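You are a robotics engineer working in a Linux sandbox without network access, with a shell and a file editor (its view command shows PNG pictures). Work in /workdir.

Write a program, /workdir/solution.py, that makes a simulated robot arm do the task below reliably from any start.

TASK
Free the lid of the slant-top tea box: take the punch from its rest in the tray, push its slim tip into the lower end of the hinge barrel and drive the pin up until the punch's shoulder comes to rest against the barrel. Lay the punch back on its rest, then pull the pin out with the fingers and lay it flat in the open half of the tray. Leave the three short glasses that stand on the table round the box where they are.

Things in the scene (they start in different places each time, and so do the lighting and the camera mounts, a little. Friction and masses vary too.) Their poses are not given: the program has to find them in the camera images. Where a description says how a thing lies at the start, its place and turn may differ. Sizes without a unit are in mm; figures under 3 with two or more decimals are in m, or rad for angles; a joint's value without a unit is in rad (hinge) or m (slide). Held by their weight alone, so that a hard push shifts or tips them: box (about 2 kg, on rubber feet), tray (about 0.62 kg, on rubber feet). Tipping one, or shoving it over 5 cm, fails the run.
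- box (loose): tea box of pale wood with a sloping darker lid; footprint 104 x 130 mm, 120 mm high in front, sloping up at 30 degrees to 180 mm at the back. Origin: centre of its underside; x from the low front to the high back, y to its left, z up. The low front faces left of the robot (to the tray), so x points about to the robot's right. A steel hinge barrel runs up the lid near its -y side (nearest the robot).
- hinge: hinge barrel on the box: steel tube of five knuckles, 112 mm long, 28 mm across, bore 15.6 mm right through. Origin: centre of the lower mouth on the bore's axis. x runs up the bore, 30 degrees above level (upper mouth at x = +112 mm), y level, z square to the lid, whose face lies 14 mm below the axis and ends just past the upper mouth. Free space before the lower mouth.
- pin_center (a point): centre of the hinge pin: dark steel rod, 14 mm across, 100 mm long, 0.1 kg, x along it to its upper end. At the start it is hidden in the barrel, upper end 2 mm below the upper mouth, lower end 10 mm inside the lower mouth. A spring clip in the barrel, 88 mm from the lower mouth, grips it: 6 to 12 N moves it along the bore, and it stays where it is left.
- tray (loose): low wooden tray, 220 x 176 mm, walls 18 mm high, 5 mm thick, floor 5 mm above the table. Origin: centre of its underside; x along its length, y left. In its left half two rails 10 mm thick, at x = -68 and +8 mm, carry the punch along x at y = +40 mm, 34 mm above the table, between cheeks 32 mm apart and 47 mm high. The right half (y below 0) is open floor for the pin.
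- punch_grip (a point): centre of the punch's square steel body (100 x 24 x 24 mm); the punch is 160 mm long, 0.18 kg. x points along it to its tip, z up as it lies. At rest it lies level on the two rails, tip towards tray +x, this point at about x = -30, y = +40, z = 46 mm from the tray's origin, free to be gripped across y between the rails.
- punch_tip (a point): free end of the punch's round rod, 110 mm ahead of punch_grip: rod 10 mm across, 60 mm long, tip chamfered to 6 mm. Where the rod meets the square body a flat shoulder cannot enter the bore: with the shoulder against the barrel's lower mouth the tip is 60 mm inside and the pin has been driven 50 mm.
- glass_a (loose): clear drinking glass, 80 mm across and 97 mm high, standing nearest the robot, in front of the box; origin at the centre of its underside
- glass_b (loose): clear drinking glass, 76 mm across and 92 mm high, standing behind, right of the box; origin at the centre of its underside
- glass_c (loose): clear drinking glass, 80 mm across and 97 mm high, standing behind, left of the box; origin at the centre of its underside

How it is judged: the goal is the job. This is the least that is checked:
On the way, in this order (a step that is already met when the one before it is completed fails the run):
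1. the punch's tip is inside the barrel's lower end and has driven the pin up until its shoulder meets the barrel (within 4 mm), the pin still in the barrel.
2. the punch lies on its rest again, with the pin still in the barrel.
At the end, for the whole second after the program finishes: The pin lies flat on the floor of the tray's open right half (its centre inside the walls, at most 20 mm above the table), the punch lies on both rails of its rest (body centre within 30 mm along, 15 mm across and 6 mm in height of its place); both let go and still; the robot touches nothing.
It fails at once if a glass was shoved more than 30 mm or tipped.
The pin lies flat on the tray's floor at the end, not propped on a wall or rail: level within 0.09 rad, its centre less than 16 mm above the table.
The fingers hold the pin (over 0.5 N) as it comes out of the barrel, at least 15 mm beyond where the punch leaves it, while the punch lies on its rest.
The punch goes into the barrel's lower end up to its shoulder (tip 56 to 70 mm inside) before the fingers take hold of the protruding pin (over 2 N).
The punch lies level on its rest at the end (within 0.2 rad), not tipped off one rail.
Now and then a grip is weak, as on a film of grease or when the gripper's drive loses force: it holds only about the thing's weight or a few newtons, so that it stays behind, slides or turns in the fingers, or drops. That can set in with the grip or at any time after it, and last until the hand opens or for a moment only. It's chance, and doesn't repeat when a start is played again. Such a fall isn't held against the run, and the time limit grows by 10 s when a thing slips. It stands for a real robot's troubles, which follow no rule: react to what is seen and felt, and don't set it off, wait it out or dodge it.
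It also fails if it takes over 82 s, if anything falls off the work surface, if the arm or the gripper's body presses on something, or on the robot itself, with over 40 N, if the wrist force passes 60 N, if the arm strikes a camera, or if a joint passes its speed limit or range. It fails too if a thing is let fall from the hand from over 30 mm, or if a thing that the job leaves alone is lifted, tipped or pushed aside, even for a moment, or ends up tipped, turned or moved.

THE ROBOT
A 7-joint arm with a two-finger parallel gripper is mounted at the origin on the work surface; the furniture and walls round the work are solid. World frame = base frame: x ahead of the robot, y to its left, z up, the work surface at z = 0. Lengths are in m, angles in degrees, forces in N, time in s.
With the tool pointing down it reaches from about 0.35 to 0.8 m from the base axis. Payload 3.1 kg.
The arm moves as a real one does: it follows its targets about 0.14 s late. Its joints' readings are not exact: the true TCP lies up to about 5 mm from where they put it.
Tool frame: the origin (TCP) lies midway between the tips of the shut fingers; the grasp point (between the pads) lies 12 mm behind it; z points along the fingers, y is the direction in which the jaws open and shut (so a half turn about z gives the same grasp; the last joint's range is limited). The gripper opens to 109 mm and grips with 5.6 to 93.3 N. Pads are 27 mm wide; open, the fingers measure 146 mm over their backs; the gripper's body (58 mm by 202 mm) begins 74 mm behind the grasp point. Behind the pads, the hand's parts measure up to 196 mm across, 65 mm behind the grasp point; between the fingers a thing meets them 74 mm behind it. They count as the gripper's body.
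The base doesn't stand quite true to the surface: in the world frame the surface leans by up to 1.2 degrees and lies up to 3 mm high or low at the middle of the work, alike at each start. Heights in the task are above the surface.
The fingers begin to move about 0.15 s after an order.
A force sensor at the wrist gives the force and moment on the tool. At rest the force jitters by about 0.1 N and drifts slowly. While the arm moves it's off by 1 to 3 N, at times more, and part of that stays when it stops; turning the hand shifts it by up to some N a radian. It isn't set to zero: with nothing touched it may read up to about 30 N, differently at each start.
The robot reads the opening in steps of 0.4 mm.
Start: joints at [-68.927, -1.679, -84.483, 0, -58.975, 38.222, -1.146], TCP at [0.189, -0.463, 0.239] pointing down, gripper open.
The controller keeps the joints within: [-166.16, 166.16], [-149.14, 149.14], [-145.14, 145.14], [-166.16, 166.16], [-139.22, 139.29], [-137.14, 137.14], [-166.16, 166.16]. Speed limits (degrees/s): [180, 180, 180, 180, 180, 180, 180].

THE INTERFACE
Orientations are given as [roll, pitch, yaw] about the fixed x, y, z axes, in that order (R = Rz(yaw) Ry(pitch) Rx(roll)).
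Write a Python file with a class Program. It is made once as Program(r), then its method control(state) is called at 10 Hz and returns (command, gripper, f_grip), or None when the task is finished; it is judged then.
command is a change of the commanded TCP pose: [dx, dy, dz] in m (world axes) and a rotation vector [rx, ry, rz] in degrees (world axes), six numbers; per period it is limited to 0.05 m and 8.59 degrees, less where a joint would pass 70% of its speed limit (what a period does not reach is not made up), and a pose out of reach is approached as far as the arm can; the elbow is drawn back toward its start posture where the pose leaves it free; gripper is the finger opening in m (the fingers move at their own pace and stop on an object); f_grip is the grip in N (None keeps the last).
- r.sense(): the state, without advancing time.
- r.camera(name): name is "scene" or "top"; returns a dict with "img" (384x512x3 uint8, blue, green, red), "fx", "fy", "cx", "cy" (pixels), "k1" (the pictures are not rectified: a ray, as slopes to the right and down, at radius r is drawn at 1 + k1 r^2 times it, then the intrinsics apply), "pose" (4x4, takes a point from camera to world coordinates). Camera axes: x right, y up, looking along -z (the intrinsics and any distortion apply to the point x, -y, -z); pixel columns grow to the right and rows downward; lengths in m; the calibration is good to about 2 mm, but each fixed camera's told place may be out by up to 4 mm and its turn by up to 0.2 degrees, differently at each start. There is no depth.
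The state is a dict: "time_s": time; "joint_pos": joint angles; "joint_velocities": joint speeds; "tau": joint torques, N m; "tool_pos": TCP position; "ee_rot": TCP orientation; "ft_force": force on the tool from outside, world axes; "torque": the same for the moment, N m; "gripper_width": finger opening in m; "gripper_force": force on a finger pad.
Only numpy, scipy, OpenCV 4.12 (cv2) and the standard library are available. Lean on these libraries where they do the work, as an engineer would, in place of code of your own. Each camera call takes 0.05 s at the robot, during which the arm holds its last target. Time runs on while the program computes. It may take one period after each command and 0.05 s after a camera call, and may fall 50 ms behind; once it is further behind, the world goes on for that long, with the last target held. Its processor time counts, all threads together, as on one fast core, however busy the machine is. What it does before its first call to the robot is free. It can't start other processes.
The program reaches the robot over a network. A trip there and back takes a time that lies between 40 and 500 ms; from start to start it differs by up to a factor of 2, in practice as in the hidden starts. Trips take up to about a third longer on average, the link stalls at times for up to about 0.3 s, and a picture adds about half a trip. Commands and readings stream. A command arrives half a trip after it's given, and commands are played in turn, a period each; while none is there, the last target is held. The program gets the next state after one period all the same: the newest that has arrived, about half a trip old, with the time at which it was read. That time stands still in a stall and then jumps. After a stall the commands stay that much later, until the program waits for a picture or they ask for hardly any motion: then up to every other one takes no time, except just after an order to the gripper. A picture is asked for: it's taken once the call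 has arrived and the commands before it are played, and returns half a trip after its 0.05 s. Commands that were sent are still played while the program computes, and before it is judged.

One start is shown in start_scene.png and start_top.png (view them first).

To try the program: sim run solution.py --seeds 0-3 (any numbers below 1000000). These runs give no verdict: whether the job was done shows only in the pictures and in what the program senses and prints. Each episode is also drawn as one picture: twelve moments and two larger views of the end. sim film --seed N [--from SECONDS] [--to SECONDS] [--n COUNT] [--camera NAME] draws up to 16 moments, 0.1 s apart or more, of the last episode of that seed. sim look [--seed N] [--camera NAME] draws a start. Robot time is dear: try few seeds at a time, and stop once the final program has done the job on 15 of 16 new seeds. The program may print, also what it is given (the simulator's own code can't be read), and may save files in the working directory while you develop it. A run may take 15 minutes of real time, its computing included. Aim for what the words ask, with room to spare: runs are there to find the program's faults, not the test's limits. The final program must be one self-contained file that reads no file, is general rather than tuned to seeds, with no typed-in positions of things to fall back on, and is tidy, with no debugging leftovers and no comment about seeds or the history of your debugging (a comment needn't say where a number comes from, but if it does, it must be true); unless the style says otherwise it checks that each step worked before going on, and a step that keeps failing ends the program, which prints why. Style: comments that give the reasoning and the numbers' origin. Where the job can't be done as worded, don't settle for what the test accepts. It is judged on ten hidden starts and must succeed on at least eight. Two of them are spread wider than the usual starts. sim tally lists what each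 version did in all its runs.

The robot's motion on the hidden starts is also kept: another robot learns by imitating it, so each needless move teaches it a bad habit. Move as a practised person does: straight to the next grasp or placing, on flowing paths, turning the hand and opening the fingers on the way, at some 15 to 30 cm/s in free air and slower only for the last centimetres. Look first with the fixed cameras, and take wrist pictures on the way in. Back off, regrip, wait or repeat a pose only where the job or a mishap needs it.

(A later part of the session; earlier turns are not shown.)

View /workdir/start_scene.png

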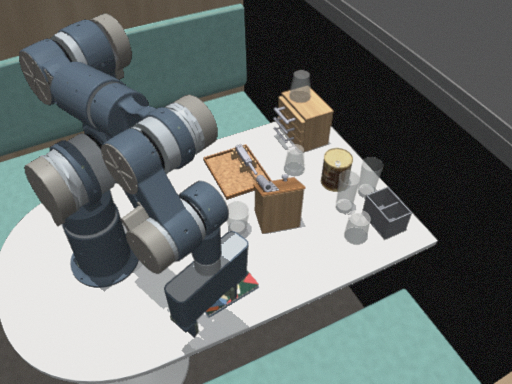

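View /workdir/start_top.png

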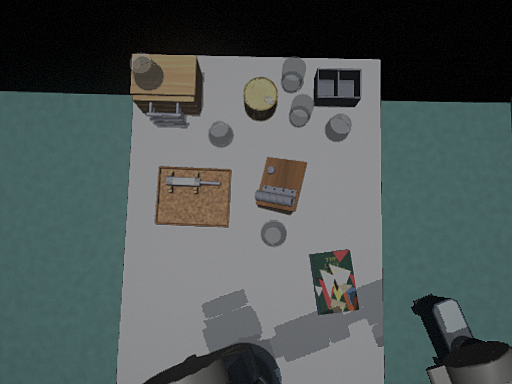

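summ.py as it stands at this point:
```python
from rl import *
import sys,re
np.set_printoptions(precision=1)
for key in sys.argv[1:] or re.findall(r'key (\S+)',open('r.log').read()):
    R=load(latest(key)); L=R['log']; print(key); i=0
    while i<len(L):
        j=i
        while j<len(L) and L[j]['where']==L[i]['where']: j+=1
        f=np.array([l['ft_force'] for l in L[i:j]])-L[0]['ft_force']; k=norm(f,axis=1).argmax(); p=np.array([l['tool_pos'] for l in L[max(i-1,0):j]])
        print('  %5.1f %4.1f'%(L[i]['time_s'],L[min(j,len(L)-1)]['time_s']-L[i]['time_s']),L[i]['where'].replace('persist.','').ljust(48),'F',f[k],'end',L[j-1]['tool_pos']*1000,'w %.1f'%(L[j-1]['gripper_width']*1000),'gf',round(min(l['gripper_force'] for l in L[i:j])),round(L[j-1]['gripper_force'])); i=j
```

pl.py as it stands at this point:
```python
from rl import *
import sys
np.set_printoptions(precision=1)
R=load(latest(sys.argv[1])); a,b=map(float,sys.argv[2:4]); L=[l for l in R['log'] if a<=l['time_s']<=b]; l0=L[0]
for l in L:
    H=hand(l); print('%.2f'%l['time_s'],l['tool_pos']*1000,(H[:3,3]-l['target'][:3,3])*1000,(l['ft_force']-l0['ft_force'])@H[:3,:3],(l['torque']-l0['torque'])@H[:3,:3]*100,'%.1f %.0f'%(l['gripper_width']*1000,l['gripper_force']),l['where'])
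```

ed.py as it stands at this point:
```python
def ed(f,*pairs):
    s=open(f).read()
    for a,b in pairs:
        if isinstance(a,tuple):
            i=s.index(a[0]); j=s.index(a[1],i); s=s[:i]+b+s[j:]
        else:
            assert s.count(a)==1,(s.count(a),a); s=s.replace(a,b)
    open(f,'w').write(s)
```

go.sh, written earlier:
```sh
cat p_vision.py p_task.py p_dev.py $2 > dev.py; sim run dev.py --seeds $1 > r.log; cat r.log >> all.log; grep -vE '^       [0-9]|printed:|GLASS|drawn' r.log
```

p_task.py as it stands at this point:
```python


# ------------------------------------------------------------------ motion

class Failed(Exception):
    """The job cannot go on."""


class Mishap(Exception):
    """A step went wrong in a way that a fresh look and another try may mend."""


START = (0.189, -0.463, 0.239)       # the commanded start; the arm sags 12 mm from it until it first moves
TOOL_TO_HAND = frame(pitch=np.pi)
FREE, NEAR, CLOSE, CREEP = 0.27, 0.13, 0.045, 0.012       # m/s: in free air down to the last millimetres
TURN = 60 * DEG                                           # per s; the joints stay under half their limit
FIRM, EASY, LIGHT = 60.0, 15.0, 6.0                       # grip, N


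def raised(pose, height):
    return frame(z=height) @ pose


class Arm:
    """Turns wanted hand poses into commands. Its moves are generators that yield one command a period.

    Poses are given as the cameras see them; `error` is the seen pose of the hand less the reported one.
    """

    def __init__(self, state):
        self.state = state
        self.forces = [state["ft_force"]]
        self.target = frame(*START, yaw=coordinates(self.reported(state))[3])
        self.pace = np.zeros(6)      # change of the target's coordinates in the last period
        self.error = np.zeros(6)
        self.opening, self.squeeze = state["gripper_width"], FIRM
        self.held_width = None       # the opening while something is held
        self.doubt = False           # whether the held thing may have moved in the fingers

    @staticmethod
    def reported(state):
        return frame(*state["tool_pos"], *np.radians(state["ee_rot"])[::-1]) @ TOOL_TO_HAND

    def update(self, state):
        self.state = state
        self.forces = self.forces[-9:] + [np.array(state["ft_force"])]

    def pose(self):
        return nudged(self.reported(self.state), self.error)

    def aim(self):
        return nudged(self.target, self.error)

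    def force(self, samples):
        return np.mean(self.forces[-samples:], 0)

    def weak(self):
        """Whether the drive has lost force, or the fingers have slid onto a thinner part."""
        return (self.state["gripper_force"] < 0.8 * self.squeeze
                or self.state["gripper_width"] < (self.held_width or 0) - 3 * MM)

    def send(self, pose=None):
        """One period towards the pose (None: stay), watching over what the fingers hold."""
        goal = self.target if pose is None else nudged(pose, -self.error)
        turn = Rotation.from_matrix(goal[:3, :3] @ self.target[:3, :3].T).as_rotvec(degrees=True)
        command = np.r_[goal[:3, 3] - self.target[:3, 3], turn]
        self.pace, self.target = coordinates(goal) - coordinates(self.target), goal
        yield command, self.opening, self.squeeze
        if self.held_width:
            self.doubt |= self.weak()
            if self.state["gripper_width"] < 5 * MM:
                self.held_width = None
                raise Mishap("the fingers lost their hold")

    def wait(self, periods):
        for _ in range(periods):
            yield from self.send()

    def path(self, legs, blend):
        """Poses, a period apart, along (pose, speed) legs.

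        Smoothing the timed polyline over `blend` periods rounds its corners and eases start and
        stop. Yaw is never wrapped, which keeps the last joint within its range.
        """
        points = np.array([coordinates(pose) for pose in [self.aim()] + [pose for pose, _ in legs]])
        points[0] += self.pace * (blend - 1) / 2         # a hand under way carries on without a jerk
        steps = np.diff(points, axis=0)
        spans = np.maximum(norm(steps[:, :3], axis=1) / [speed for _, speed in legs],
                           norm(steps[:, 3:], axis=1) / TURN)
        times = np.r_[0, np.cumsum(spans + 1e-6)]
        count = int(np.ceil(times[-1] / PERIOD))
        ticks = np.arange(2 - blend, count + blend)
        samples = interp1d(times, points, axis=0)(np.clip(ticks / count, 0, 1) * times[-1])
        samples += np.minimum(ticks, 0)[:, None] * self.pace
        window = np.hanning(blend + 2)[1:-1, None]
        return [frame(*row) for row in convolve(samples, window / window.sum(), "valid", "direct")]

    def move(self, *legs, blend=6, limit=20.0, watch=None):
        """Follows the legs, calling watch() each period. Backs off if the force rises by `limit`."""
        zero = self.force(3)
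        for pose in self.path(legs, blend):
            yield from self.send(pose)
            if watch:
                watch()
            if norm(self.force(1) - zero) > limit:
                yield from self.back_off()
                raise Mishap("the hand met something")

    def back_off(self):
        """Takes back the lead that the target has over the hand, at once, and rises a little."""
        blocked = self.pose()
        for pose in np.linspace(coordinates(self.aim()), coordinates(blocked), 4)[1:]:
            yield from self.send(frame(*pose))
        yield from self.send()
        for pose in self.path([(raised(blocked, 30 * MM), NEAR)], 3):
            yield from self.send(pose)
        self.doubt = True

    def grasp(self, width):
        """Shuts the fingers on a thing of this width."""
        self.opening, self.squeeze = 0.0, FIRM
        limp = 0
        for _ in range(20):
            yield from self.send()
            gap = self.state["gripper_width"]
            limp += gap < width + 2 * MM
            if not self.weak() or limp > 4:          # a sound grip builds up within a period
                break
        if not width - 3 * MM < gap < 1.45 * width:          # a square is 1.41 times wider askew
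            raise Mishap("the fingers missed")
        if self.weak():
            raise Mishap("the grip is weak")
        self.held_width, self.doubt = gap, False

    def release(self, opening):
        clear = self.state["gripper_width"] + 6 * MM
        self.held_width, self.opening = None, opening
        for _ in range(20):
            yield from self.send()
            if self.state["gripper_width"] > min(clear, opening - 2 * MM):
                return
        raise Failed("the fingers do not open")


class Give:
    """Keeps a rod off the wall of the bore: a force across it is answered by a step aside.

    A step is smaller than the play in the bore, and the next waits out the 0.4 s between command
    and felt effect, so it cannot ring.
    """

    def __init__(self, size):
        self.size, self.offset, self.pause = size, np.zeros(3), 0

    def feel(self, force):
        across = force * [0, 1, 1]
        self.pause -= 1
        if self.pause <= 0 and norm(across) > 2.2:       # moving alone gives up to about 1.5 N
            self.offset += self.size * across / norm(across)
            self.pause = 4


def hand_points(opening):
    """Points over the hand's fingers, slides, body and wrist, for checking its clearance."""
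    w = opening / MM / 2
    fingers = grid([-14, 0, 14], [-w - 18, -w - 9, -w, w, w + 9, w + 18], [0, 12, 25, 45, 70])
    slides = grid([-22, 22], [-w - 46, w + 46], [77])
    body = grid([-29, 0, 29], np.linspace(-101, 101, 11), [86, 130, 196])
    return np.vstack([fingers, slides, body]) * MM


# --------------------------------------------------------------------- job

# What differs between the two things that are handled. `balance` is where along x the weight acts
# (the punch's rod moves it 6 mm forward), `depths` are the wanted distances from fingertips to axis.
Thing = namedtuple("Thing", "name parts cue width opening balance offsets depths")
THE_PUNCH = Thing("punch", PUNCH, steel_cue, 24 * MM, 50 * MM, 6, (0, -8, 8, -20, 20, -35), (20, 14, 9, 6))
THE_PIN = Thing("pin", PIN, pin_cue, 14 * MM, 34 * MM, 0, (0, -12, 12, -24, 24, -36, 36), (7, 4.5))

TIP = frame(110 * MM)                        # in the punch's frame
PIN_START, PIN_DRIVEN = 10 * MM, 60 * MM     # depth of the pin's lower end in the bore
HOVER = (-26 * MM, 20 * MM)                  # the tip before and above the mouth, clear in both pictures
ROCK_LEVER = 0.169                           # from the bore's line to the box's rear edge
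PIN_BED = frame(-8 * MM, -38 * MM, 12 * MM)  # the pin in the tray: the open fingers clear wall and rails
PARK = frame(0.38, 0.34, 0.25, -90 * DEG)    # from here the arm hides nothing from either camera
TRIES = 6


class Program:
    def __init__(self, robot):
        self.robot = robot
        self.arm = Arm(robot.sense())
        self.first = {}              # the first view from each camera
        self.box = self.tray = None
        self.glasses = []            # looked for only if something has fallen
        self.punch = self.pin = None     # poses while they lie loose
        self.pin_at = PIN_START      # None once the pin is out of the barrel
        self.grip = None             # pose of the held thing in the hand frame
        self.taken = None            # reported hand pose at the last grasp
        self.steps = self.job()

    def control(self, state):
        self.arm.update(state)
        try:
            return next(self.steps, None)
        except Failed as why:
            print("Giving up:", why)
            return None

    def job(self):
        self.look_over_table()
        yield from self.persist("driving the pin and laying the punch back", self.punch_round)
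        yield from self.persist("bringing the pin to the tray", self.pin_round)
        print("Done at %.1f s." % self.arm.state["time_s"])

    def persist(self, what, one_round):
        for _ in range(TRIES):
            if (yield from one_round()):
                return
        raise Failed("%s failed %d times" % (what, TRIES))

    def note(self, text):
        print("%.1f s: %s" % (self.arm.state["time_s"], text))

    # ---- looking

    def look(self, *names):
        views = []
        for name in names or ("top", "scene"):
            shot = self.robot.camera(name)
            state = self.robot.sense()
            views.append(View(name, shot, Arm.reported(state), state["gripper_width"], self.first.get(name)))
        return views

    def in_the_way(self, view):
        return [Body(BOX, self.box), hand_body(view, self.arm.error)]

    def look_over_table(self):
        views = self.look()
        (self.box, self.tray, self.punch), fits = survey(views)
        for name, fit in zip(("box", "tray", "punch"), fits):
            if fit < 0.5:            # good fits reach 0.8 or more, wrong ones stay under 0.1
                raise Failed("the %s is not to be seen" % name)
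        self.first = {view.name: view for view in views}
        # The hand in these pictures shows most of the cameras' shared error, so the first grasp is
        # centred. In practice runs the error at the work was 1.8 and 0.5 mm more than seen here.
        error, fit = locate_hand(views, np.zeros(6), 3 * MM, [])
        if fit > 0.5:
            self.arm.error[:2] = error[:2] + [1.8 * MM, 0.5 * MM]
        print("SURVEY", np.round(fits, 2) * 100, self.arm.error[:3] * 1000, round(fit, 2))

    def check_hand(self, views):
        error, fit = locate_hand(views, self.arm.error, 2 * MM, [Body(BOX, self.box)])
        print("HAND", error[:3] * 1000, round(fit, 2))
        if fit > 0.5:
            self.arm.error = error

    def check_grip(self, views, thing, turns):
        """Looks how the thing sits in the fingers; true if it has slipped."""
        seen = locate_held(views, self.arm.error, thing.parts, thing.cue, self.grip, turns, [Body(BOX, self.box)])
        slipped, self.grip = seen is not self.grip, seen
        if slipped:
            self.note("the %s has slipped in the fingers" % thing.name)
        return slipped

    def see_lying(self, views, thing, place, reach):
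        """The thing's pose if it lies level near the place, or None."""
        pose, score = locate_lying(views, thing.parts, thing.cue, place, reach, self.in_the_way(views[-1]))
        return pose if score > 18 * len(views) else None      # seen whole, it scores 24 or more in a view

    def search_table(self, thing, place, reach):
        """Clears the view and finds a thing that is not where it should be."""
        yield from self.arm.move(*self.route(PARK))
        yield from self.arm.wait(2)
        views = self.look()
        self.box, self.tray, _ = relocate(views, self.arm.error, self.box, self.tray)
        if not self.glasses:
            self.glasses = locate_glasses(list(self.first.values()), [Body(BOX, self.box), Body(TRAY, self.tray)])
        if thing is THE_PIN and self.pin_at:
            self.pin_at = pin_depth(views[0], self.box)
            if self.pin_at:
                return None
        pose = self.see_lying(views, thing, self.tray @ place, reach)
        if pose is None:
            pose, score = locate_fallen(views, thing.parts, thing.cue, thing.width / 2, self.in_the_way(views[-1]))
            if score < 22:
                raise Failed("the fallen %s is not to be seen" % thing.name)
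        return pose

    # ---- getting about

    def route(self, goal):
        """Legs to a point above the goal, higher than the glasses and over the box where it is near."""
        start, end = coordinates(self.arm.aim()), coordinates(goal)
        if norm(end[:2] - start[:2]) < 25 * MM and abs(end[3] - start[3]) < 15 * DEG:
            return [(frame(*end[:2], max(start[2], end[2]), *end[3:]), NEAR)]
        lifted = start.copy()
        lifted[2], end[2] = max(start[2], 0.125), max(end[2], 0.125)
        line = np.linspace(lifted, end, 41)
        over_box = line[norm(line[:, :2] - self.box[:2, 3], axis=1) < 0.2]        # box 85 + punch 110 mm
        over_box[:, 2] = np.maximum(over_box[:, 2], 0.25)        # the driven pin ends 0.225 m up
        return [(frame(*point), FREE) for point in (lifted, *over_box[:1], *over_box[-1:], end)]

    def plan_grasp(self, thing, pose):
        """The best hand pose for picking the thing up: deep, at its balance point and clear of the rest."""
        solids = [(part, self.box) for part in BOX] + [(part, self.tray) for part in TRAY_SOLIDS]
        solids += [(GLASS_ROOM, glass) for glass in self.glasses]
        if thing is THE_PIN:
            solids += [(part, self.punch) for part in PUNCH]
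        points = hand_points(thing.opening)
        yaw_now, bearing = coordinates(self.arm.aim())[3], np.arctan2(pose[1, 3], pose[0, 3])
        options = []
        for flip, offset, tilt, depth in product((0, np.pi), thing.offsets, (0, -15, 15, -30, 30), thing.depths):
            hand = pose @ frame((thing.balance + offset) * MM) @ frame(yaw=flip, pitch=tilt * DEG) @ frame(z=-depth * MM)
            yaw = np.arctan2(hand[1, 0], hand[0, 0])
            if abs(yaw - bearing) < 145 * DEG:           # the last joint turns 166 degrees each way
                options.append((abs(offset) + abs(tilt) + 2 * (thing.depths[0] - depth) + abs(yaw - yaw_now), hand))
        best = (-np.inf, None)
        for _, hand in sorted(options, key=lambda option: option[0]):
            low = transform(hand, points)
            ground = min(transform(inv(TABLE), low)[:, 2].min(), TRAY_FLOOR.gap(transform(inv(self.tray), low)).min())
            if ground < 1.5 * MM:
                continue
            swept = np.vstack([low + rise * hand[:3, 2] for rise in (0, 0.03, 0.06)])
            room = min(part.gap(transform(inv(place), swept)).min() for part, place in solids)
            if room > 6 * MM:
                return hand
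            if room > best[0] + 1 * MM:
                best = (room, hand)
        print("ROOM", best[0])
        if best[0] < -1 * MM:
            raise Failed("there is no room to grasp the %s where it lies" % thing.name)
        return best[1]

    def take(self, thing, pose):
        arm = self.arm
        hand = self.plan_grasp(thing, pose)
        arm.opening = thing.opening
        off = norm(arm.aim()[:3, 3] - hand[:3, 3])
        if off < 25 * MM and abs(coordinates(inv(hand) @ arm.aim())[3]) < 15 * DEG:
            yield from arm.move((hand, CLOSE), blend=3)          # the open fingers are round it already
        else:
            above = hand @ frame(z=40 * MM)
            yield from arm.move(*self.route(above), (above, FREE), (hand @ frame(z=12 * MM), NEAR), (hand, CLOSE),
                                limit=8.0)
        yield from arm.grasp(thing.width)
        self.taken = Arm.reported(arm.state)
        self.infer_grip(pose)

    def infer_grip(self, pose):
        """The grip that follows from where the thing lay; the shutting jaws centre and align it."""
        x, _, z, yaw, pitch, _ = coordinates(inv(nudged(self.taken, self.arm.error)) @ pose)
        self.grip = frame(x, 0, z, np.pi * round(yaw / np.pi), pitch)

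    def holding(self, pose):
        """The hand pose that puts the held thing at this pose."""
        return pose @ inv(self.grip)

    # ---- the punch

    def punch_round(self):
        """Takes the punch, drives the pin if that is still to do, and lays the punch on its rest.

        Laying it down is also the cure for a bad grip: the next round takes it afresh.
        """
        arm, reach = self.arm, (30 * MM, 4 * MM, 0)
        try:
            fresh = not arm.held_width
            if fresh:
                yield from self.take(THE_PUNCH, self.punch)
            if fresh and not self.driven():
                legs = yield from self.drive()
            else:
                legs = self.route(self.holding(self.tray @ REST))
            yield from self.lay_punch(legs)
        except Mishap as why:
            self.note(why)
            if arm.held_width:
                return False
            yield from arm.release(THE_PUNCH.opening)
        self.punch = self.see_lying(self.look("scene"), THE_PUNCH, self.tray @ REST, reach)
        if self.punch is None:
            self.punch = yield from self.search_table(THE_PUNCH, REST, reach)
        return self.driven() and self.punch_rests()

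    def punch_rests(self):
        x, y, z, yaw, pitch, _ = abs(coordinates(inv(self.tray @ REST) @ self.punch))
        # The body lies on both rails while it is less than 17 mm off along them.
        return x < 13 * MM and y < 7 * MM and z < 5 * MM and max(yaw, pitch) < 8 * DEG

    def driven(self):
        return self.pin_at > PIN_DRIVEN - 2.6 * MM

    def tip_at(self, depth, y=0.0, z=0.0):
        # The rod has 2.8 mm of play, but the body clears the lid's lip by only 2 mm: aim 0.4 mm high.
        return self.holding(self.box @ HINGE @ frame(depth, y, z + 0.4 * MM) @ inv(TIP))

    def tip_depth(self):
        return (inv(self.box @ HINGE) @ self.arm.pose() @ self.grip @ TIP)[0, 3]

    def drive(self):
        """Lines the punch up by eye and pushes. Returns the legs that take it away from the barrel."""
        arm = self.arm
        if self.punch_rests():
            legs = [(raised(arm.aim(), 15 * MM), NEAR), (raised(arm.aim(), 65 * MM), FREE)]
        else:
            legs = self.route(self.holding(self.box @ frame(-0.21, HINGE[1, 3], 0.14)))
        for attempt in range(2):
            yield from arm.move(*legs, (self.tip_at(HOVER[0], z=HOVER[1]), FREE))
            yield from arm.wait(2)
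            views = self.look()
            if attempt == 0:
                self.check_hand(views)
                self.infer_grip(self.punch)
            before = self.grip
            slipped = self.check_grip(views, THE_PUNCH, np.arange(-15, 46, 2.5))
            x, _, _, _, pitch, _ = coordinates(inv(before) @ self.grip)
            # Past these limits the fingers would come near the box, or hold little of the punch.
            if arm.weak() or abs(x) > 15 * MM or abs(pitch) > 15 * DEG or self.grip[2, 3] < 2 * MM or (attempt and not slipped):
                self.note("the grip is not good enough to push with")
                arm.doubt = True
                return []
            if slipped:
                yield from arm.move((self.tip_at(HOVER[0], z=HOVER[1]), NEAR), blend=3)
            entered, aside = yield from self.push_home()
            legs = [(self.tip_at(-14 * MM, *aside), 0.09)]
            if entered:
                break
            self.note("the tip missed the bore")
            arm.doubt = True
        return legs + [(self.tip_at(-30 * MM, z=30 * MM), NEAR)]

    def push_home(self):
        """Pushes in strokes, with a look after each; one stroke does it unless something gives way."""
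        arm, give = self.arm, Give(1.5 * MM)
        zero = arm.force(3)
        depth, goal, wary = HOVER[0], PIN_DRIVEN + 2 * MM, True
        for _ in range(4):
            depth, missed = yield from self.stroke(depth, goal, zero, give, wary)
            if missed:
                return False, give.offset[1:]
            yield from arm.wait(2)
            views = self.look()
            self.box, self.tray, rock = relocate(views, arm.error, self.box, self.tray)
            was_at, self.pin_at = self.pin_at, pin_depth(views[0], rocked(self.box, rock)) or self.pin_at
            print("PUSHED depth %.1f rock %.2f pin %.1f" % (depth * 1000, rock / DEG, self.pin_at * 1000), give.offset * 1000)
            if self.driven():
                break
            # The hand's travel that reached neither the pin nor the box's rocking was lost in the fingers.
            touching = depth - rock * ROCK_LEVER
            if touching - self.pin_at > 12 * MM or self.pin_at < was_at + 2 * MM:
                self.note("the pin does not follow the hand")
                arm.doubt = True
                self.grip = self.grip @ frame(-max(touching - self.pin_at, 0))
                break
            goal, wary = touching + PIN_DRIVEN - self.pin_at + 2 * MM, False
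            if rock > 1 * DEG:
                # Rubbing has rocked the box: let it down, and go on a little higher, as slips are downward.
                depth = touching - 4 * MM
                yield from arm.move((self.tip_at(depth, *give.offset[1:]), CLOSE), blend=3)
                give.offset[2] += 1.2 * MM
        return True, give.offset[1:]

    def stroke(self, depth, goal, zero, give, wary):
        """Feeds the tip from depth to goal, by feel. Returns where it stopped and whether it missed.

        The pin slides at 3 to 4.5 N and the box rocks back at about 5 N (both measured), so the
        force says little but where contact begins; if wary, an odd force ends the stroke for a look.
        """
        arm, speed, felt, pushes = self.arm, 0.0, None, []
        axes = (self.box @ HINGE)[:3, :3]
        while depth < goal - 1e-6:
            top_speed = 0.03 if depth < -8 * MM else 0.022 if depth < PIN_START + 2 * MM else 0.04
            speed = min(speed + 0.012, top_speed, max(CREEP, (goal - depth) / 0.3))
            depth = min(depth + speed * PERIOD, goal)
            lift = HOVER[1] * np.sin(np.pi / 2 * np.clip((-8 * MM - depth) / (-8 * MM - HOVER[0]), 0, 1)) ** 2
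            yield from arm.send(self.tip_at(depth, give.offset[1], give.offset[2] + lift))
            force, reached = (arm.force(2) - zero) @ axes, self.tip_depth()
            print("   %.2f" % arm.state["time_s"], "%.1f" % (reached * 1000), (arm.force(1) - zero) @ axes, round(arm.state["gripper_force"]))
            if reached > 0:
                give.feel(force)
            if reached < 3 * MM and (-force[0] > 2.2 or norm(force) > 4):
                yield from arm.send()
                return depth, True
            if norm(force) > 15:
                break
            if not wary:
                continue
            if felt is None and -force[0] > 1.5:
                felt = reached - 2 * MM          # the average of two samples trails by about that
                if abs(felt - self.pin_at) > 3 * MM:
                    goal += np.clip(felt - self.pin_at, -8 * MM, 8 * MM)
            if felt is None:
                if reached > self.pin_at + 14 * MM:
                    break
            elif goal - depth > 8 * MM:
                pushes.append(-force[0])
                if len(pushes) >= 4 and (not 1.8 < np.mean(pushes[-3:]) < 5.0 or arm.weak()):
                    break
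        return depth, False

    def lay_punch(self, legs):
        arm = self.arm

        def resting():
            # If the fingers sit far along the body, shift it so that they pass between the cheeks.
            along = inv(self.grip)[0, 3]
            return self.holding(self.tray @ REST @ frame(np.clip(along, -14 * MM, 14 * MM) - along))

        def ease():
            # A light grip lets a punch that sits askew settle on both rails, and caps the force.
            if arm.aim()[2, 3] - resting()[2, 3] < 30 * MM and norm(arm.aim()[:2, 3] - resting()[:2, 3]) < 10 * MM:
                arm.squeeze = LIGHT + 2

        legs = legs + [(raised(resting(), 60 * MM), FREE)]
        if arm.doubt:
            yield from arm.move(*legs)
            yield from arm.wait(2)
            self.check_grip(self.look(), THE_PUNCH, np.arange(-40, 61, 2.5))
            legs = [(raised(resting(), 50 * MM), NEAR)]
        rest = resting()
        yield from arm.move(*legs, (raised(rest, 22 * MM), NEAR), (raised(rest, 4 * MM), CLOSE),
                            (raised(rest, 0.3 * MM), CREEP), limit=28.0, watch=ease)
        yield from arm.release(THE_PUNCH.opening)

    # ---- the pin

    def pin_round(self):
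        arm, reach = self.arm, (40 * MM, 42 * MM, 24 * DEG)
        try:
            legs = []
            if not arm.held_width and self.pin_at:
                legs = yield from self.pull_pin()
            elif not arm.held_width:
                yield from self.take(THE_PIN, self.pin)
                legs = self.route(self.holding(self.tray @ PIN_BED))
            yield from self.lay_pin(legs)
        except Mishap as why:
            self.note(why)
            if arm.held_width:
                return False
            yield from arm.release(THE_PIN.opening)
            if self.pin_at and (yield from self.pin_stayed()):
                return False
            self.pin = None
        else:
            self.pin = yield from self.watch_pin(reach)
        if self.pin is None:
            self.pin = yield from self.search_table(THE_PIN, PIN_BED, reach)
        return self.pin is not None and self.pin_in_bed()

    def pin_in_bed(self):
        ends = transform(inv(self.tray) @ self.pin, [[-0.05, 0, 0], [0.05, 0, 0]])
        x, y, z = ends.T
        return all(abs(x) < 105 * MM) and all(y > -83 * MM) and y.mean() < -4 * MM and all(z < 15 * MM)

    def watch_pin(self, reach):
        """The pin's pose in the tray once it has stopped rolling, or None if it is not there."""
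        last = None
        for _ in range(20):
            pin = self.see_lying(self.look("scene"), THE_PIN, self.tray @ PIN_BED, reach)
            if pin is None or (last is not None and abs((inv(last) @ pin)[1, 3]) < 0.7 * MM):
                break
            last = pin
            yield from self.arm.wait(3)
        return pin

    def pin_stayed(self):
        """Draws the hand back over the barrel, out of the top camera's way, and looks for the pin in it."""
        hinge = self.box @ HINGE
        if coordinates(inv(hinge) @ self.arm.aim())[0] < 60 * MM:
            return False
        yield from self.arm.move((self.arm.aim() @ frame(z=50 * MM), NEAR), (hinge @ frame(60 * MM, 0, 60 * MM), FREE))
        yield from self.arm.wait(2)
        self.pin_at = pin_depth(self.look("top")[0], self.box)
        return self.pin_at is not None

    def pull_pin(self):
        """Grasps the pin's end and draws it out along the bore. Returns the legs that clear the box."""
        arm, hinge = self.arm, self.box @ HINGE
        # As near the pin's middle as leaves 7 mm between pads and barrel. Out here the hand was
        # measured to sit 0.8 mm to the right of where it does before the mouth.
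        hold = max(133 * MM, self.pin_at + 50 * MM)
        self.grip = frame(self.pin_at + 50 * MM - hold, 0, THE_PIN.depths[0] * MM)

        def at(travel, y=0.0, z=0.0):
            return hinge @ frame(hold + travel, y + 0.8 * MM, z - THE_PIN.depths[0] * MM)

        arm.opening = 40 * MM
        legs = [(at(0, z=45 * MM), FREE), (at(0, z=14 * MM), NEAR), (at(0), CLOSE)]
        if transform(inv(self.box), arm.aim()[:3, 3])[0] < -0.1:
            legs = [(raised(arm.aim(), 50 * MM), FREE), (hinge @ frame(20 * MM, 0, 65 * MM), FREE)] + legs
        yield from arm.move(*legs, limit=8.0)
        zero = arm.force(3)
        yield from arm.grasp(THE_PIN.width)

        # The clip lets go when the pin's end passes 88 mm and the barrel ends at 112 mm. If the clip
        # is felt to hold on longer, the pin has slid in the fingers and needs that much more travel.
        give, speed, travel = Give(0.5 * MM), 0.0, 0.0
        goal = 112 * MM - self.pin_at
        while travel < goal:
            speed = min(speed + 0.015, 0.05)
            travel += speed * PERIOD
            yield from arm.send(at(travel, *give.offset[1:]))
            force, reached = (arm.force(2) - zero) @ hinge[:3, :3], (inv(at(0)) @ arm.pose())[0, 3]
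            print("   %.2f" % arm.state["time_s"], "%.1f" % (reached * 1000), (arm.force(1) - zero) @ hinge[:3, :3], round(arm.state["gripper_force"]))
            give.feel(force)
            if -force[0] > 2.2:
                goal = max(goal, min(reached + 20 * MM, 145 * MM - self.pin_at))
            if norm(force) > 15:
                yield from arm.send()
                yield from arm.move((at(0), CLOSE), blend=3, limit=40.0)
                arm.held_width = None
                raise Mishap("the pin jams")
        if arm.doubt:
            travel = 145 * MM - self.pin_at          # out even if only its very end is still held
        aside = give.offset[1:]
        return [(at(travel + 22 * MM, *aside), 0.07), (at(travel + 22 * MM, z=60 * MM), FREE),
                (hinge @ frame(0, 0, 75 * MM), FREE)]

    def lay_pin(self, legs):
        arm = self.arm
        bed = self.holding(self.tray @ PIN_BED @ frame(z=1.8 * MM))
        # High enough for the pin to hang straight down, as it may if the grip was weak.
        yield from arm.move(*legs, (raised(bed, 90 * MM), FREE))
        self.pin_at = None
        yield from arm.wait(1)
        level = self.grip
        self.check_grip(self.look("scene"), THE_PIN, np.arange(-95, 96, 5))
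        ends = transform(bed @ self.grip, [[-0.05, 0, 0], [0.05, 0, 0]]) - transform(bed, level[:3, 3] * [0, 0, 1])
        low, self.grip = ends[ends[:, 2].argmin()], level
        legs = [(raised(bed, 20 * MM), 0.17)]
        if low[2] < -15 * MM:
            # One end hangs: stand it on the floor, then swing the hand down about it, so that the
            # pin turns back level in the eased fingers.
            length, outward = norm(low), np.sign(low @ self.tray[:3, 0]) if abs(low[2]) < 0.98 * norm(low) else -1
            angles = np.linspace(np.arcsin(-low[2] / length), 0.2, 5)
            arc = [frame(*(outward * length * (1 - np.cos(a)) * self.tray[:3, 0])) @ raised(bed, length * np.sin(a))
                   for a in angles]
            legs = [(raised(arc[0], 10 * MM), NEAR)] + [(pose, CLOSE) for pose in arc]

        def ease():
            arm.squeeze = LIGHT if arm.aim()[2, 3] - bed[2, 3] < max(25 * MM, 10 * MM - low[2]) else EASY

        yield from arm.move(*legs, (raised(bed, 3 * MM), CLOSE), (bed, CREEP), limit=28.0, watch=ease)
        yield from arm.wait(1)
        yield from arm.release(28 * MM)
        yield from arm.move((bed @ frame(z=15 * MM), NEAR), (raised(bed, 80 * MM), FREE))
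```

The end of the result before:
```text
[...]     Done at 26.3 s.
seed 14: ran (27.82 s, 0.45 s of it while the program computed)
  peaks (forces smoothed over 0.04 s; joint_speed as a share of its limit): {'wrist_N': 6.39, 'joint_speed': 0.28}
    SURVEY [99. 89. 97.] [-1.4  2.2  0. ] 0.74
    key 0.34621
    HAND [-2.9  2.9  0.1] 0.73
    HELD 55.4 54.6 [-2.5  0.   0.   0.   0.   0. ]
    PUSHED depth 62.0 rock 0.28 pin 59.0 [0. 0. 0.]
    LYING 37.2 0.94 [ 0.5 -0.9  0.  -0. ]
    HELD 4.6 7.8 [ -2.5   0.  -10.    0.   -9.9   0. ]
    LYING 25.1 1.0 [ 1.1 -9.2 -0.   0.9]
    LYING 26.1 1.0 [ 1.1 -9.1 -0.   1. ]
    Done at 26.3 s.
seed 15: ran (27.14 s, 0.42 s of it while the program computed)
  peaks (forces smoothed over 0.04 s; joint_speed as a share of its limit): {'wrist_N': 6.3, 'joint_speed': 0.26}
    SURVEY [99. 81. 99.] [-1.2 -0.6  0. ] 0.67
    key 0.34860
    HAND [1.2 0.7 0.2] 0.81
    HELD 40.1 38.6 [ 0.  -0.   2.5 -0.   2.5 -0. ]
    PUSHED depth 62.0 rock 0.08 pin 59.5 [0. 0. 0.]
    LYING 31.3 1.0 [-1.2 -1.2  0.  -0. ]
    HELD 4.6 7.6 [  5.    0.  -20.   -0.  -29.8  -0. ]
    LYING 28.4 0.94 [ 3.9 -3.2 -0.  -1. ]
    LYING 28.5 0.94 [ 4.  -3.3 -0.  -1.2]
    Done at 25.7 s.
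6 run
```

```bash
cd /workdir; python3 summ.py 0.34818 0.35819 0.35138; python3 pl.py 0.34818 15.3 17.5;  cat > plateau.py <<'E'
import re,numpy as np,sys
for blk in open(sys.argv[1]).read().split('\nseed '):
    rows=[[float(x) for x in re.findall(r'-?\d+\.?\d*',l)] for l in blk.split('PUSHED')[0].split('\n') if re.match(r'^       \d',l)]
    if not rows: continue
    r=np.array(rows); m=(r[:,1]>18)&(r[:,1]<54); m0=(r[:,1]>-8)&(r[:,1]<6); c=r[(r[:,2]<-1.5)]
    print(blk[:8].replace('seed ',''),'plateau %.1f base %.1f contact %.1f'%(r[m,2].mean(),r[m0,2].mean(),c[0,1] if len(c) else -99),'side',abs(r[:,3:5]).max(0))
E
python3 plateau.py all.log
```

```text
0.34818
    0.0  4.6 punch_round.take.move                            F [-1.5  0.4 -3.7] end [519.  186.5  38.5] w 50.0 gf 0 0
    4.6  0.5 punch_round.take.grasp                           F [-1.   0.4 -0.7] end [520.  187.1  25.1] w 38.9 gf 0 0
    5.1  1.4 punch_round.drive.move                           F [ 1.2  0.2 -4. ] end [546.6  97.4  78.6] w 23.8 gf 18 60
    6.5  0.2 punch_round.drive.wait                           F [-0.7  1.6 -3. ] end [552.5  74.4  73. ] w 23.8 gf 60 60
    6.7  3.5 punch_round.drive.push_home.stroke               F [ 0.8  5.5 -3.9] end [531.3 -14.   98.9] w 23.8 gf 60 60
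   10.2  0.2 punch_round.drive.push_home.wait                 F [ 0.7  5.7 -3.7] end [530.8 -15.8  99.9] w 23.8 gf 60 60
   10.4  2.4 punch_round.lay_punch.move                       F [ 0.6  6.9 -3.5] end [525.3 174.2  87.9] w 23.8 gf 60 60
   12.9  0.2 punch_round.lay_punch.wait                       F [-0.7  0.9 -1.5] end [521.7 186.1  87.8] w 23.8 gf 60 60
   13.1  2.0 punch_round.lay_punch.move                       F [-2.8 -0.4 11. ] end [521.5 188.4  27.3] w 24.1 gf 8 8
   15.1  0.3 punch_round.lay_punch.release                    F [-3.4 -0.7 13.1] end [521.5 188.4  27.2] w 24.1 gf 8 8
   15.4  0.3 pin_round.pull_pin.move                          F [-0.3  0.7 -1.2] end [521.6 188.5  25.2] w 34.9 gf 0 0
   15.7  0.9 pin_round.pull_pin.move.back_off                 F [-1.9 -0.1 -0.9] end [520.3 188.1  34.9] w 40.0 gf 0 0
   16.6  0.1 pin_round.release                                F [0.3 0.3 0.2] end [522.8 188.9  46.6] w 40.0 gf 0 0
   16.7  1.7 pin_round.search_table.move                      F [-0.9 -0.  -2. ] end [392.5 329.  241.5] w 33.8 gf 0 0
   18.4  0.2 pin_round.search_table.wait                      F [-1.1  0.9  0.1] end [383.4 337.9 248.5] w 33.8 gf 0 0
   18.5  3.7 pin_round.pull_pin.move                          F [1.2 2.3 0.4] end [ 489.9 -155.3  200.3] w 40.0 gf 0 0
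   22.3  0.5 pin_round.pull_pin.grasp                         F [-0.3  1.9 -0.1] end [ 489.7 -157.3  197.8] w 21.2 gf 0 0
   22.8  1.3 pin_round.pull_pin                               F [-0.1  5.6 -2.1] end [ 478.8 -193.   218.9] w 13.0 gf 60 60
   24.1  2.5 pin_round.lay_pin.move                           F [ 1.   3.7 -1.5] end [455.3 123.9 112.3] w 13.0 gf 60 60
   26.6  0.1 pin_round.lay_pin.wait                           F [-1.1  0.9 -1.6] end [448.1 135.7 103.7] w 13.0 gf 60 60
   26.7  1.8 pin_round.lay_pin.move                           F [-1.2 -0.3 -2.4] end [443.1 147.8   5.2] w 13.7 gf 6 6
   28.5  0.1 pin_round.lay_pin.wait                           F [-0.8  0.6 -1.3] end [443.2 147.8   4.5] w 13.7 gf 6 6
   28.6  0.3 pin_round.lay_pin.release                        F [-0.6  0.4 -1.3] end [443.1 147.7   4.1] w 13.7 gf 6 6
   28.9  0.9 pin_round.lay_pin.move                           F [-0.   0.6 -1.8] end [445.2 148.4  68.2] w 28.1 gf 0 0
   29.8  0.9 pin_round.watch_pin.wait                         F [0.  0.8 1. ] end [442.8 147.7  83.8] w 28.1 gf 0 0
   30.6  0.0                                                  F [-0.4  0.4 -0.3] end [442.8 147.7  83.9] w 28.1 gf 0 0
0.35819
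    0.0  4.7 punch_round.take.move                            F [1.  2.4 0.2] end [507.6 257.7  30. ] w 50.0 gf 0 0
    4.7  0.5 punch_round.take.grasp                           F [-0.4  0.6 -0.9] end [508.1 257.6  25.1] w 26.6 gf 0 0
    5.2  1.7 punch_round.drive.move                           F [ 0.  1. -4.] end [580.9  88.7  77.3] w 23.8 gf 60 60
    6.9  0.2 punch_round.drive.wait                           F [ 0.9 -0.3 -2. ] end [592.3  60.4  73.8] w 23.8 gf 60 60
    7.1  3.6 punch_round.drive.push_home.stroke               F [ 1.1  3.6 -4.4] end [581.4 -37.1 100.3] w 23.8 gf 60 60
   10.7  0.2 punch_round.drive.push_home.wait                 F [ 0.7  4.3 -3.9] end [581.1 -38.8 101.3] w 23.8 gf 60 60
   10.9  4.1 punch_round.lay_punch.move                       F [ 0.6  4.8 -4.5] end [506.4 258.3  27.4] w 24.1 gf 8 8
   14.9  0.4 punch_round.lay_punch.release                    F [ 0.4  0.7 -2.2] end [506.6 258.5  25.2] w 29.5 gf 0 0
   15.3  3.2 pin_round.pull_pin.move                          F [ 1.9  1.5 -1.2] end [ 550.8 -178.4  201.8] w 40.0 gf 0 0
   18.5  0.4 pin_round.pull_pin.grasp                         F [ 0.  -0.  -0.7] end [ 550.6 -180.5  198.7] w 30.6 gf 0 0
   18.9  1.2 pin_round.pull_pin                               F [-0.3 -2.2 -0.1] end [ 542.3 -214.6  218. ] w 9.0 gf 1 1
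   20.1  0.3 pin_round.release                                F [-0.1  0.8 -1.3] end [ 540.  -225.9  224.7] w 0.4 gf 0 0
   20.4  1.4 pin_round.pin_stayed.move                        F [ 1.4  1.7 -2.5] end [ 565.2 -103.5  226.5] w 33.8 gf 0 0
   21.8  0.2 pin_round.pin_stayed.wait                        F [ 0.3  1.1 -1.8] end [568.9 -88.3 220.8] w 33.8 gf 0 0
   22.0  1.6 pin_round.pull_pin.move                          F [ 0.6  1.4 -2.1] end [ 550.7 -178.7  201.4] w 40.0 gf 0 0
   23.6  0.4 pin_round.pull_pin.grasp                         F [ 0.2  0.3 -0.6] end [ 550.7 -180.6  198.7] w 29.2 gf 0 0
   24.0  1.2 pin_round.pull_pin                               F [ 3.2  2.  -3.1] end [ 542.6 -214.6  218.3] w 13.0 gf 60 60
   25.2  2.8 pin_round.lay_pin.move                           F [ 0.9  3.9 -3.4] end [452.9 184.2 114.7] w 13.0 gf 60 60
   27.9  0.2 pin_round.lay_pin.wait                           F [ 0.3  0.9 -2.3] end [452.9 184.2 114.7] w 13.0 gf 60 60
   28.2  1.9 pin_round.lay_pin.move                           F [-1.2  0.2 -2.6] end [426.4 226.1   6.1] w 13.7 gf 6 6
   30.1  0.1 pin_round.lay_pin.wait                           F [-0.   0.2  0.2] end [426.5 226.2   5.2] w 13.7 gf 6 6
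   30.2  0.4 pin_round.lay_pin.release                        F [0.1 0.8 0.3] end [426.5 226.2   4.3] w 15.1 gf 0 0
   30.6  0.9 pin_round.lay_pin.move                           F [ 0.7  1.5 -2.4] end [427.8 226.9  58. ] w 28.1 gf 0 0
   31.5  0.5 pin_round.watch_pin.wait                         F [-0.1  0.8  1.7] end [425.5 225.8  83.2] w 28.1 gf 0 0
   32.0  0.0                                                  F [ 0.6  0.5 -0.3] end [425.8 225.9  83.4] w 28.1 gf 0 0
0.35138
    0.0  5.1 punch_round.take.move                            F [-2.8 -3.  -1.4] end [589.2 263.8  35.5] w 50.0 gf 0 0
    5.1  0.5 punch_round.take.grasp                           F [-1.4  0.7 -0.1] end [589.8 264.   26.1] w 24.8 gf 0 0
    5.6  1.5 punch_round.drive.move                           F [ 0.   0.7 -3.8] end [556.5 121.9  77.5] w 23.8 gf 60 60
    7.1  0.2 punch_round.drive.wait                           F [-0.7  0.1 -2.6] end [551.4 102.3  74.7] w 23.8 gf 60 60
    7.3  3.6 punch_round.drive.push_home.stroke               F [ 0.7  3.8 -4.1] end [530.4  15.   99.5] w 23.8 gf 34 60
   10.9  0.2 punch_round.drive.push_home.wait                 F [ 0.2  3.3 -3.4] end [529.8  12.9 100.5] w 23.8 gf 60 60
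   11.2  2.6 punch_round.lay_punch.move                       F [ 0.2  3.1 -3.8] end [581.4 238.2  86.4] w 23.8 gf 60 60
   13.8  0.2 punch_round.lay_punch.wait                       F [ 0.2  0.9 -2.5] end [585.8 256.6  86.3] w 23.8 gf 60 60
   14.0  2.0 punch_round.lay_punch.move                       F [-0.6 -0.5 -3.6] end [588.9 261.6  27.5] w 24.1 gf 8 8
   16.0  0.3 punch_round.lay_punch.release                    F [-1.9 -0.2  6.8] end [589.4 261.8  27.2] w 24.1 gf 8 8
   16.3  3.0 pin_round.pull_pin.move                          F [-2.2 -0.3 -0.8] end [ 501.7 -127.4  201.9] w 40.0 gf 0 0
   19.3  0.5 pin_round.pull_pin.grasp                         F [-1.3 -1.  -0.6] end [ 501.9 -129.8  198.4] w 13.3 gf 0 32
   19.8  1.2 pin_round.pull_pin                               F [ 3.4  2.1 -4.1] end [ 494.4 -163.7  218.1] w 13.0 gf 60 60
   21.0  2.5 pin_round.lay_pin.move                           F [-1.3 -1.7 -2.5] end [512.  199.2 107.3] w 13.0 gf 60 60
   23.5  0.1 pin_round.lay_pin.wait                           F [-0.6  1.  -1.6] end [510.5 211.9 100.1] w 13.0 gf 60 60
   23.6  1.8 pin_round.lay_pin.move                           F [-0.9  1.2 -1.3] end [511.6 221.3   6.5] w 13.7 gf 6 6
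   25.3  0.1 pin_round.lay_pin.wait                           F [-0.1  0.4 -1.2] end [511.7 221.3   5.9] w 13.7 gf 6 6
   25.4  0.3 pin_round.lay_pin.release                        F [-0.7  0.5 -0.8] end [511.7 221.3   5.4] w 13.7 gf 6 6
   25.7  0.9 pin_round.lay_pin.move                           F [-1.5  1.4 -0.9] end [513.6 222.1  67.5] w 28.1 gf 0 0
   26.6  0.5 pin_round.watch_pin.wait                         F [0.2 0.4 1.5] end [510.7 220.9  84.1] w 28.1 gf 0 0
   27.1  0.0                                                  F [-0.3  0.9 -0.3] end [511.  221.   84.4] w 28.1 gf 0 0
15.38 [521.6 188.5  25.2] [ 0.9  0.4 -1.5] [0. 0. 0.] [0. 0. 0.] 34.9 0 persist.pin_round.pull_pin.move
15.68 [521.2 188.4  24.7] [ 0.3  0.2 -1.3] [0.  0.4 1. ] [-1.6  0.4 -0.7] 50.0 0 persist.pin_round.pull_pin.move.back_off
15.78 [521.2 188.4  24.8] [ 0.1  0.1 -0.6] [0.4 0.2 1.1] [-0.6  3.1  0.2] 49.7 0 persist.pin_round.pull_pin.move.back_off
15.88 [520.4 188.1  24.6] [-0.8 -0.3 -0.1] [ 0.8 -0.3  1. ] [-6.9 -0.3 -0.5] 42.1 0 persist.pin_round.pull_pin.move.back_off
15.97 [520.5 188.1  24.7] [-0.7 -0.2 -0. ] [ 0.5 -0.1  1.1] [-2.8  0.4  0.6] 40.3 0 persist.pin_round.pull_pin.move.back_off
16.08 [520.5 188.1  24.7] [-0.8 -0.3 -2.6] [ 0.1 -0.2  1.2] [-4.3 -0.7 -0.1] 40.0 0 persist.pin_round.pull_pin.move.back_off
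16.18 [520.5 188.1  24.7] [ -0.7  -0.3 -10. ] [ 0.2 -0.1  1.1] [-4.2  0.4  0.4] 40.0 0 persist.pin_round.pull_pin.move.back_off
16.28 [520.5 188.1  24.7] [ -0.8  -0.3 -20. ] [ 0.7 -0.3  0.7] [-5.8 -0.6 -0.9] 40.0 0 persist.pin_round.pull_pin.move.back_off
16.37 [520.3 188.1  26.2] [ -0.9  -0.3 -26. ] [ 0.2  0.5 -0.3] [-1.7  1.5 -1.2] 40.0 0 persist.pin_round.pull_pin.move.back_off
16.48 [520.3 188.1  34.9] [ -0.9  -0.3 -19.8] [ 0.7 -1.7  0.3] [-5.6  0.1  0.4] 40.0 0 persist.pin_round.pull_pin.move.back_off
16.58 [522.8 188.9  46.6] [ 1.5  0.5 -8.1] [0.3 0.6 1.4] [-1.1  1.3 -0.6] 40.0 0 persist.pin_round.release
16.68 [523.6 189.1  53.4] [ 2.3  0.8 -2.7] [0.  0.2 2.2] [0.4 0.4 0.3] 40.0 0 persist.pin_round.search_table.move
16.78 [522.3 188.7  54.6] [ 1.   0.4 -7.4] [ 0.5 -0.4  1.1] [-4.5  0.1  0.1] 40.0 0 persist.pin_round.search_table.move
16.88 [520.6 188.2  54. ] [ -0.4  -0.5 -20.7] [-0.1  0.   0.6] [-6.3 -1.   0. ] 34.9 0 persist.pin_round.search_table.move
16.98 [519.7 187.9  55.7] [  0.3  -2.5 -37.6] [ 0.3 -0.2 -0.3] [-5.1 -0.8 -1.4] 34.2 0 persist.pin_round.search_table.move
17.08 [519.3 187.7  63.8] [  4.5  -7.6 -50.1] [ 0.7 -0.6 -0.8] [-6.2 -1.5 -1. ] 33.8 0 persist.pin_round.search_table.move
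17.18 [519.7 188.3  77.3] [ 13.6 -16.5 -55.2] [ 1.7  0.2 -0.3] [-1.9 -4.3 -1.2] 33.8 0 persist.pin_round.search_table.move
17.28 [518.7 191.6  98.8] [ 24.9 -26.4 -49.4] [1.1 0.3 1.4] [ 0.6 -4.8 -0.4] 33.8 0 persist.pin_round.search_table.move
17.38 [514.6 197.7 117.8] [ 35.1 -35.9 -44.3] [ 1.2 -0.3  1.6] [ 4.5 -7.3  0.4] 33.8 0 persist.pin_round.search_table.move
17.47 [506.1 207.1 134.4] [ 41.6 -42.7 -41.1] [ 2.1 -0.1  1.6] [ 3.2 -7.4  1. ] 33.8 0 persist.pin_round.search_table.move
7:  plateau -4.6 base -0.8 contact 10.5 side [0.7 1.4]
8: ran ( plateau -3.7 base -0.1 contact 10.0 side [1.7 0.9]
9: ran ( plateau -2.4 base 0.3 contact 11.1 side [1.2 1. ]
10: ran  plateau -3.6 base -0.7 contact 11.0 side [1.5 0.9]
11: ran  plateau -3.3 base 0.6 contact 11.3 side [0.7 1.5]
12: ran  plateau -3.6 base -0.8 contact 11.8 side [1.5 1. ]
13: ran  plateau -3.3 base -0.4 contact 10.9 side [1.4 1.9]
14: ran  plateau -3.9 base 0.1 contact 9.6 side [1.1 2.1]
15: ran  plateau -2.8 base 0.0 contact 10.6 side [1.2 0.8]
```

```bash
cd /workdir; python3 - <<'E'
from ed import ed
ed('p_task.py',("self.forces[-9:]","self.forces[-29:]"),
("        zero = self.force(3)\n        for pose in self.path(legs","        zero = np.median(self.forces, 0)         # over 3 s, so that a brief contact before does not count\n        for pose in self.path(legs"))
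E
sed -i 's/|GLASS|drawn/|GLASS|drawn|SURVEY/' go.sh; sh go.sh 16-23
```

```text
seed 16: ran (27.81 s, 0.57 s of it while the program computed)
  peaks (forces smoothed over 0.04 s; joint_speed as a share of its limit): {'wrist_N': 15.14, 'joint_speed': 0.25}
    key 0.34468
    HAND [0.4 1.7 0.3] 0.8
    HELD 51.6 50.6 [-0.  0.  0. -0.  0.  0.]
    PUSHED depth 62.0 rock 0.20 pin 59.0 [0. 0. 0.]
    LYING 28.3 1.0 [-1.  -1.7  0.   0.6]
    HELD 4.7 7.3 [-30.   -0.   -5.   -0.   74.6  -0. ]
    LYING 27.8 0.93 [-2.  -2.3  0.   0.8]
    LYING 27.7 0.93 [ 1.1 -2.3 -0.   0.9]
    Done at 26.3 s.
seed 17: ran (26.55 s, 0.4 s of it while the program computed)
  peaks (forces smoothed over 0.04 s; joint_speed as a share of its limit): {'wrist_N': 6.36, 'joint_speed': 0.26}
    key 0.36801
    HAND [-2.5 -1.2  0.2] 0.87
    HELD 46.9 46.0 [-2.5  0.   0.  -0.   0.   0. ]
    PUSHED depth 62.0 rock 0.31 pin 58.5 [0. 0. 0.]
    LYING 31.8 1.0 [-0.4 -2.2  0.   0.2]
    HELD 5.4 6.1 [ -5.    0.  -20.   -0.  -24.9  -0. ]
    LYING 28.8 0.88 [ 6.8 -9.9 -0.   0.2]
    LYING 28.8 0.88 [  6.7 -10.3  -0.    0.1]
    Done at 25.1 s.
seed 18: ran (40.83 s, 1.51 s of it while the program computed)
  peaks (forces smoothed over 0.04 s; joint_speed as a share of its limit): {'wrist_N': 23.2, 'joint_speed': 0.25}
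    key 0.33977
    HAND [ 3.4 -0.1  0.5] 0.74
    HELD 40.6 41.7 [ -7.5   0.  -12.5  -0.   -2.5   0. ]
    9.2 s: the tip missed the bore
    HELD 40.6 43.6 [  0.    0.  -10.    0.   -2.5  -0. ]
    10.3 s: the grip is not good enough to push with
    HELD 37.7 38.4 [ 0. -0. -5.  0.  0. -0.]
    LYING 31.9 1.0 [ 0.1 -1.4  0.   0.7]
    HAND [ 3.4 -0.2  0.9] 0.72
    HELD 41.0 41.4 [-2.5  0.   0.   0.   2.5 -0. ]
    PUSHED depth 39.8 rock -0.05 pin 35.0 [0. 0. 0.]
    PUSHED depth 66.9 rock 0.77 pin 58.5 [ 0.  -0.5  1.4]
    HELD 33.3 34.6 [-5.   0.  -7.5 -0.  -5.  -0. ]
    LYING 27.7 1.0 [-5.1 -1.4  0.   0.4]
    HELD 3.7 7.2 [  2.5  -0.  -17.5  -0.  -19.9   0. ]
    36.8 s: the hand met something
    LYING 75.1 1.0 [ 1.2 -1.9 -0.  -0.3]
    Done at 39.0 s.
seed 19: ran (42.1 s, 0.74 s of it while the program computed)
  peaks (forces smoothed over 0.04 s; joint_speed as a share of its limit): {'wrist_N': 6.73, 'joint_speed': 0.27}
    key 0.34981
    6.2 s: the fingers lost their hold
    LYING 39.5 1.0 [-0.8  1.8  0.  -1.2]
    HAND [-1.   0.7  0.4] 0.71
    HELD 27.7 35.8 [-10.    0.  -12.5   0.    2.5   0. ]
    10.6 s: the punch has slipped in the fingers
    12.7 s: the tip missed the bore
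    HELD 29.3 33.7 [-22.5  -0.  -10.   -0.   14.9  -0. ]
    13.8 s: the grip is not good enough to push with
    HELD 39.4 53.7 [ 7.5  0.   2.5 -0.  -7.5 -0. ]
    15.3 s: the punch has slipped in the fingers
    LYING 33.3 1.0 [ 3.5 -2.2  0.   0.5]
    HAND [-0.8  1.3  0.3] 0.75
    HELD 30.8 36.9 [-10.   0.  -5.  -0.   5.   0.]
    PUSHED depth 62.0 rock 0.34 pin 58.5 [0. 0. 0.]
    LYING 30.5 1.0 [-2.3 -1.7  0.   0.2]
    HELD 5.8 6.4 [-12.5  -0.   -0.    0.   19.9  -0. ]
    LYING 27.0 0.87 [  5.8 -16.   -0.   -2. ]
    LYING 28.8 1.0 [  3.9 -21.9   0.   -0.2]
    LYING 28.8 0.88 [  6.1 -22.7   0.   -1.4]
    LYING 28.8 1.0 [  3.5 -21.1   0.   -0.3]
    LYING 28.8 1.0 [  3.7 -21.7   0.   -1. ]
    Done at 40.5 s.
seed 20: ran (26.41 s, 0.3 s of it while the program computed)
  peaks (forces smoothed over 0.04 s; joint_speed as a share of its limit): {'wrist_N': 6.34, 'joint_speed': 0.26}
    key 0.37581
    HAND [ 1.4 -3.6  0.1] 0.64
    HELD 46.4 46.3 [-2.5  0.  -2.5  0.  -2.5 -0. ]
    PUSHED depth 62.0 rock 0.51 pin 58.5 [0. 0. 0.]
    LYING 33.8 1.0 [ 0.  -1.4  0.   0.3]
    HELD 5.0 5.6 [-20.    0.  -20.   -0.  -79.6   0. ]
    LYING 27.9 0.93 [ 4.5 -8.7  0.   0.5]
    LYING 27.6 1.0 [ 2.2 -8.7  0.  -1.8]
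    Done at 24.9 s.
seed 21: ran (27.85 s, 0.62 s of it while the program computed)
  peaks (forces smoothed over 0.04 s; joint_speed as a share of its limit): {'wrist_N': 5.2, 'joint_speed': 0.25}
    key 0.36835
    HAND [4.1 3.5 0. ] 0.79
    HELD 44.1 45.8 [ 2.5 -0.   2.5 -0.   2.5  0. ]
    PUSHED depth 58.6 rock 0.01 pin 58.5 [0. 0. 0.]
    LYING 26.2 1.0 [-0.2 -1.2  0.   0.2]
    HELD 3.7 8.0 [  0.   -0.  -17.5  -0.  -19.9   0. ]
    LYING 30.3 0.94 [ -0.9 -11.4   0.    1.8]
    LYING 27.9 0.94 [ -1.  -11.3   0.    1.6]
    Done at 26.3 s.
seed 22: ran (28.06 s, 0.47 s of it while the program computed)
  peaks (forces smoothed over 0.04 s; joint_speed as a share of its limit): {'wrist_N': 6.22, 'joint_speed': 0.28}
    key 0.37301
    HAND [-3.3 -2.3  0.3] 0.83
    HELD 47.3 47.3 [-0.  0. -0.  0.  0.  0.]
    PUSHED depth 62.0 rock 0.19 pin 59.0 [0. 0. 0.]
    LYING 36.0 1.0 [-0.6 -0.5  0.  -0.2]
    HELD 6.5 7.4 [ 2.5  0.  -7.5  0.  -9.9 -0. ]
    LYING 25.4 1.0 [ 1.3 -4.8 -0.  -0.2]
    LYING 25.8 1.0 [ 1.2 -4.6 -0.   0.7]
    Done at 26.5 s.
seed 23: ran (26.96 s, 0.42 s of it while the program computed)
  peaks (forces smoothed over 0.04 s; joint_speed as a share of its limit): {'wrist_N': 19.32, 'joint_speed': 0.26}
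    key 0.35296
    HAND [ 1.4 -1.7  0.3] 0.84
    HELD 46.0 44.9 [-2.5  0.   2.5  0.   2.5  0. ]
    PUSHED depth 62.0 rock 0.56 pin 60.0 [0. 0. 0.]
    LYING 30.4 1.0 [-0.6 -0.9  0.  -0.2]
    HELD 3.9 7.0 [ -7.5   0.  -20.   -0.  -19.9  -0. ]
    LYING 26.8 0.93 [ 4.6 -3.7  0.   0.6]
    LYING 27.0 1.0 [ 0.8 -3.9  0.  -0.4]
    Done at 25.4 s.
8 run
```

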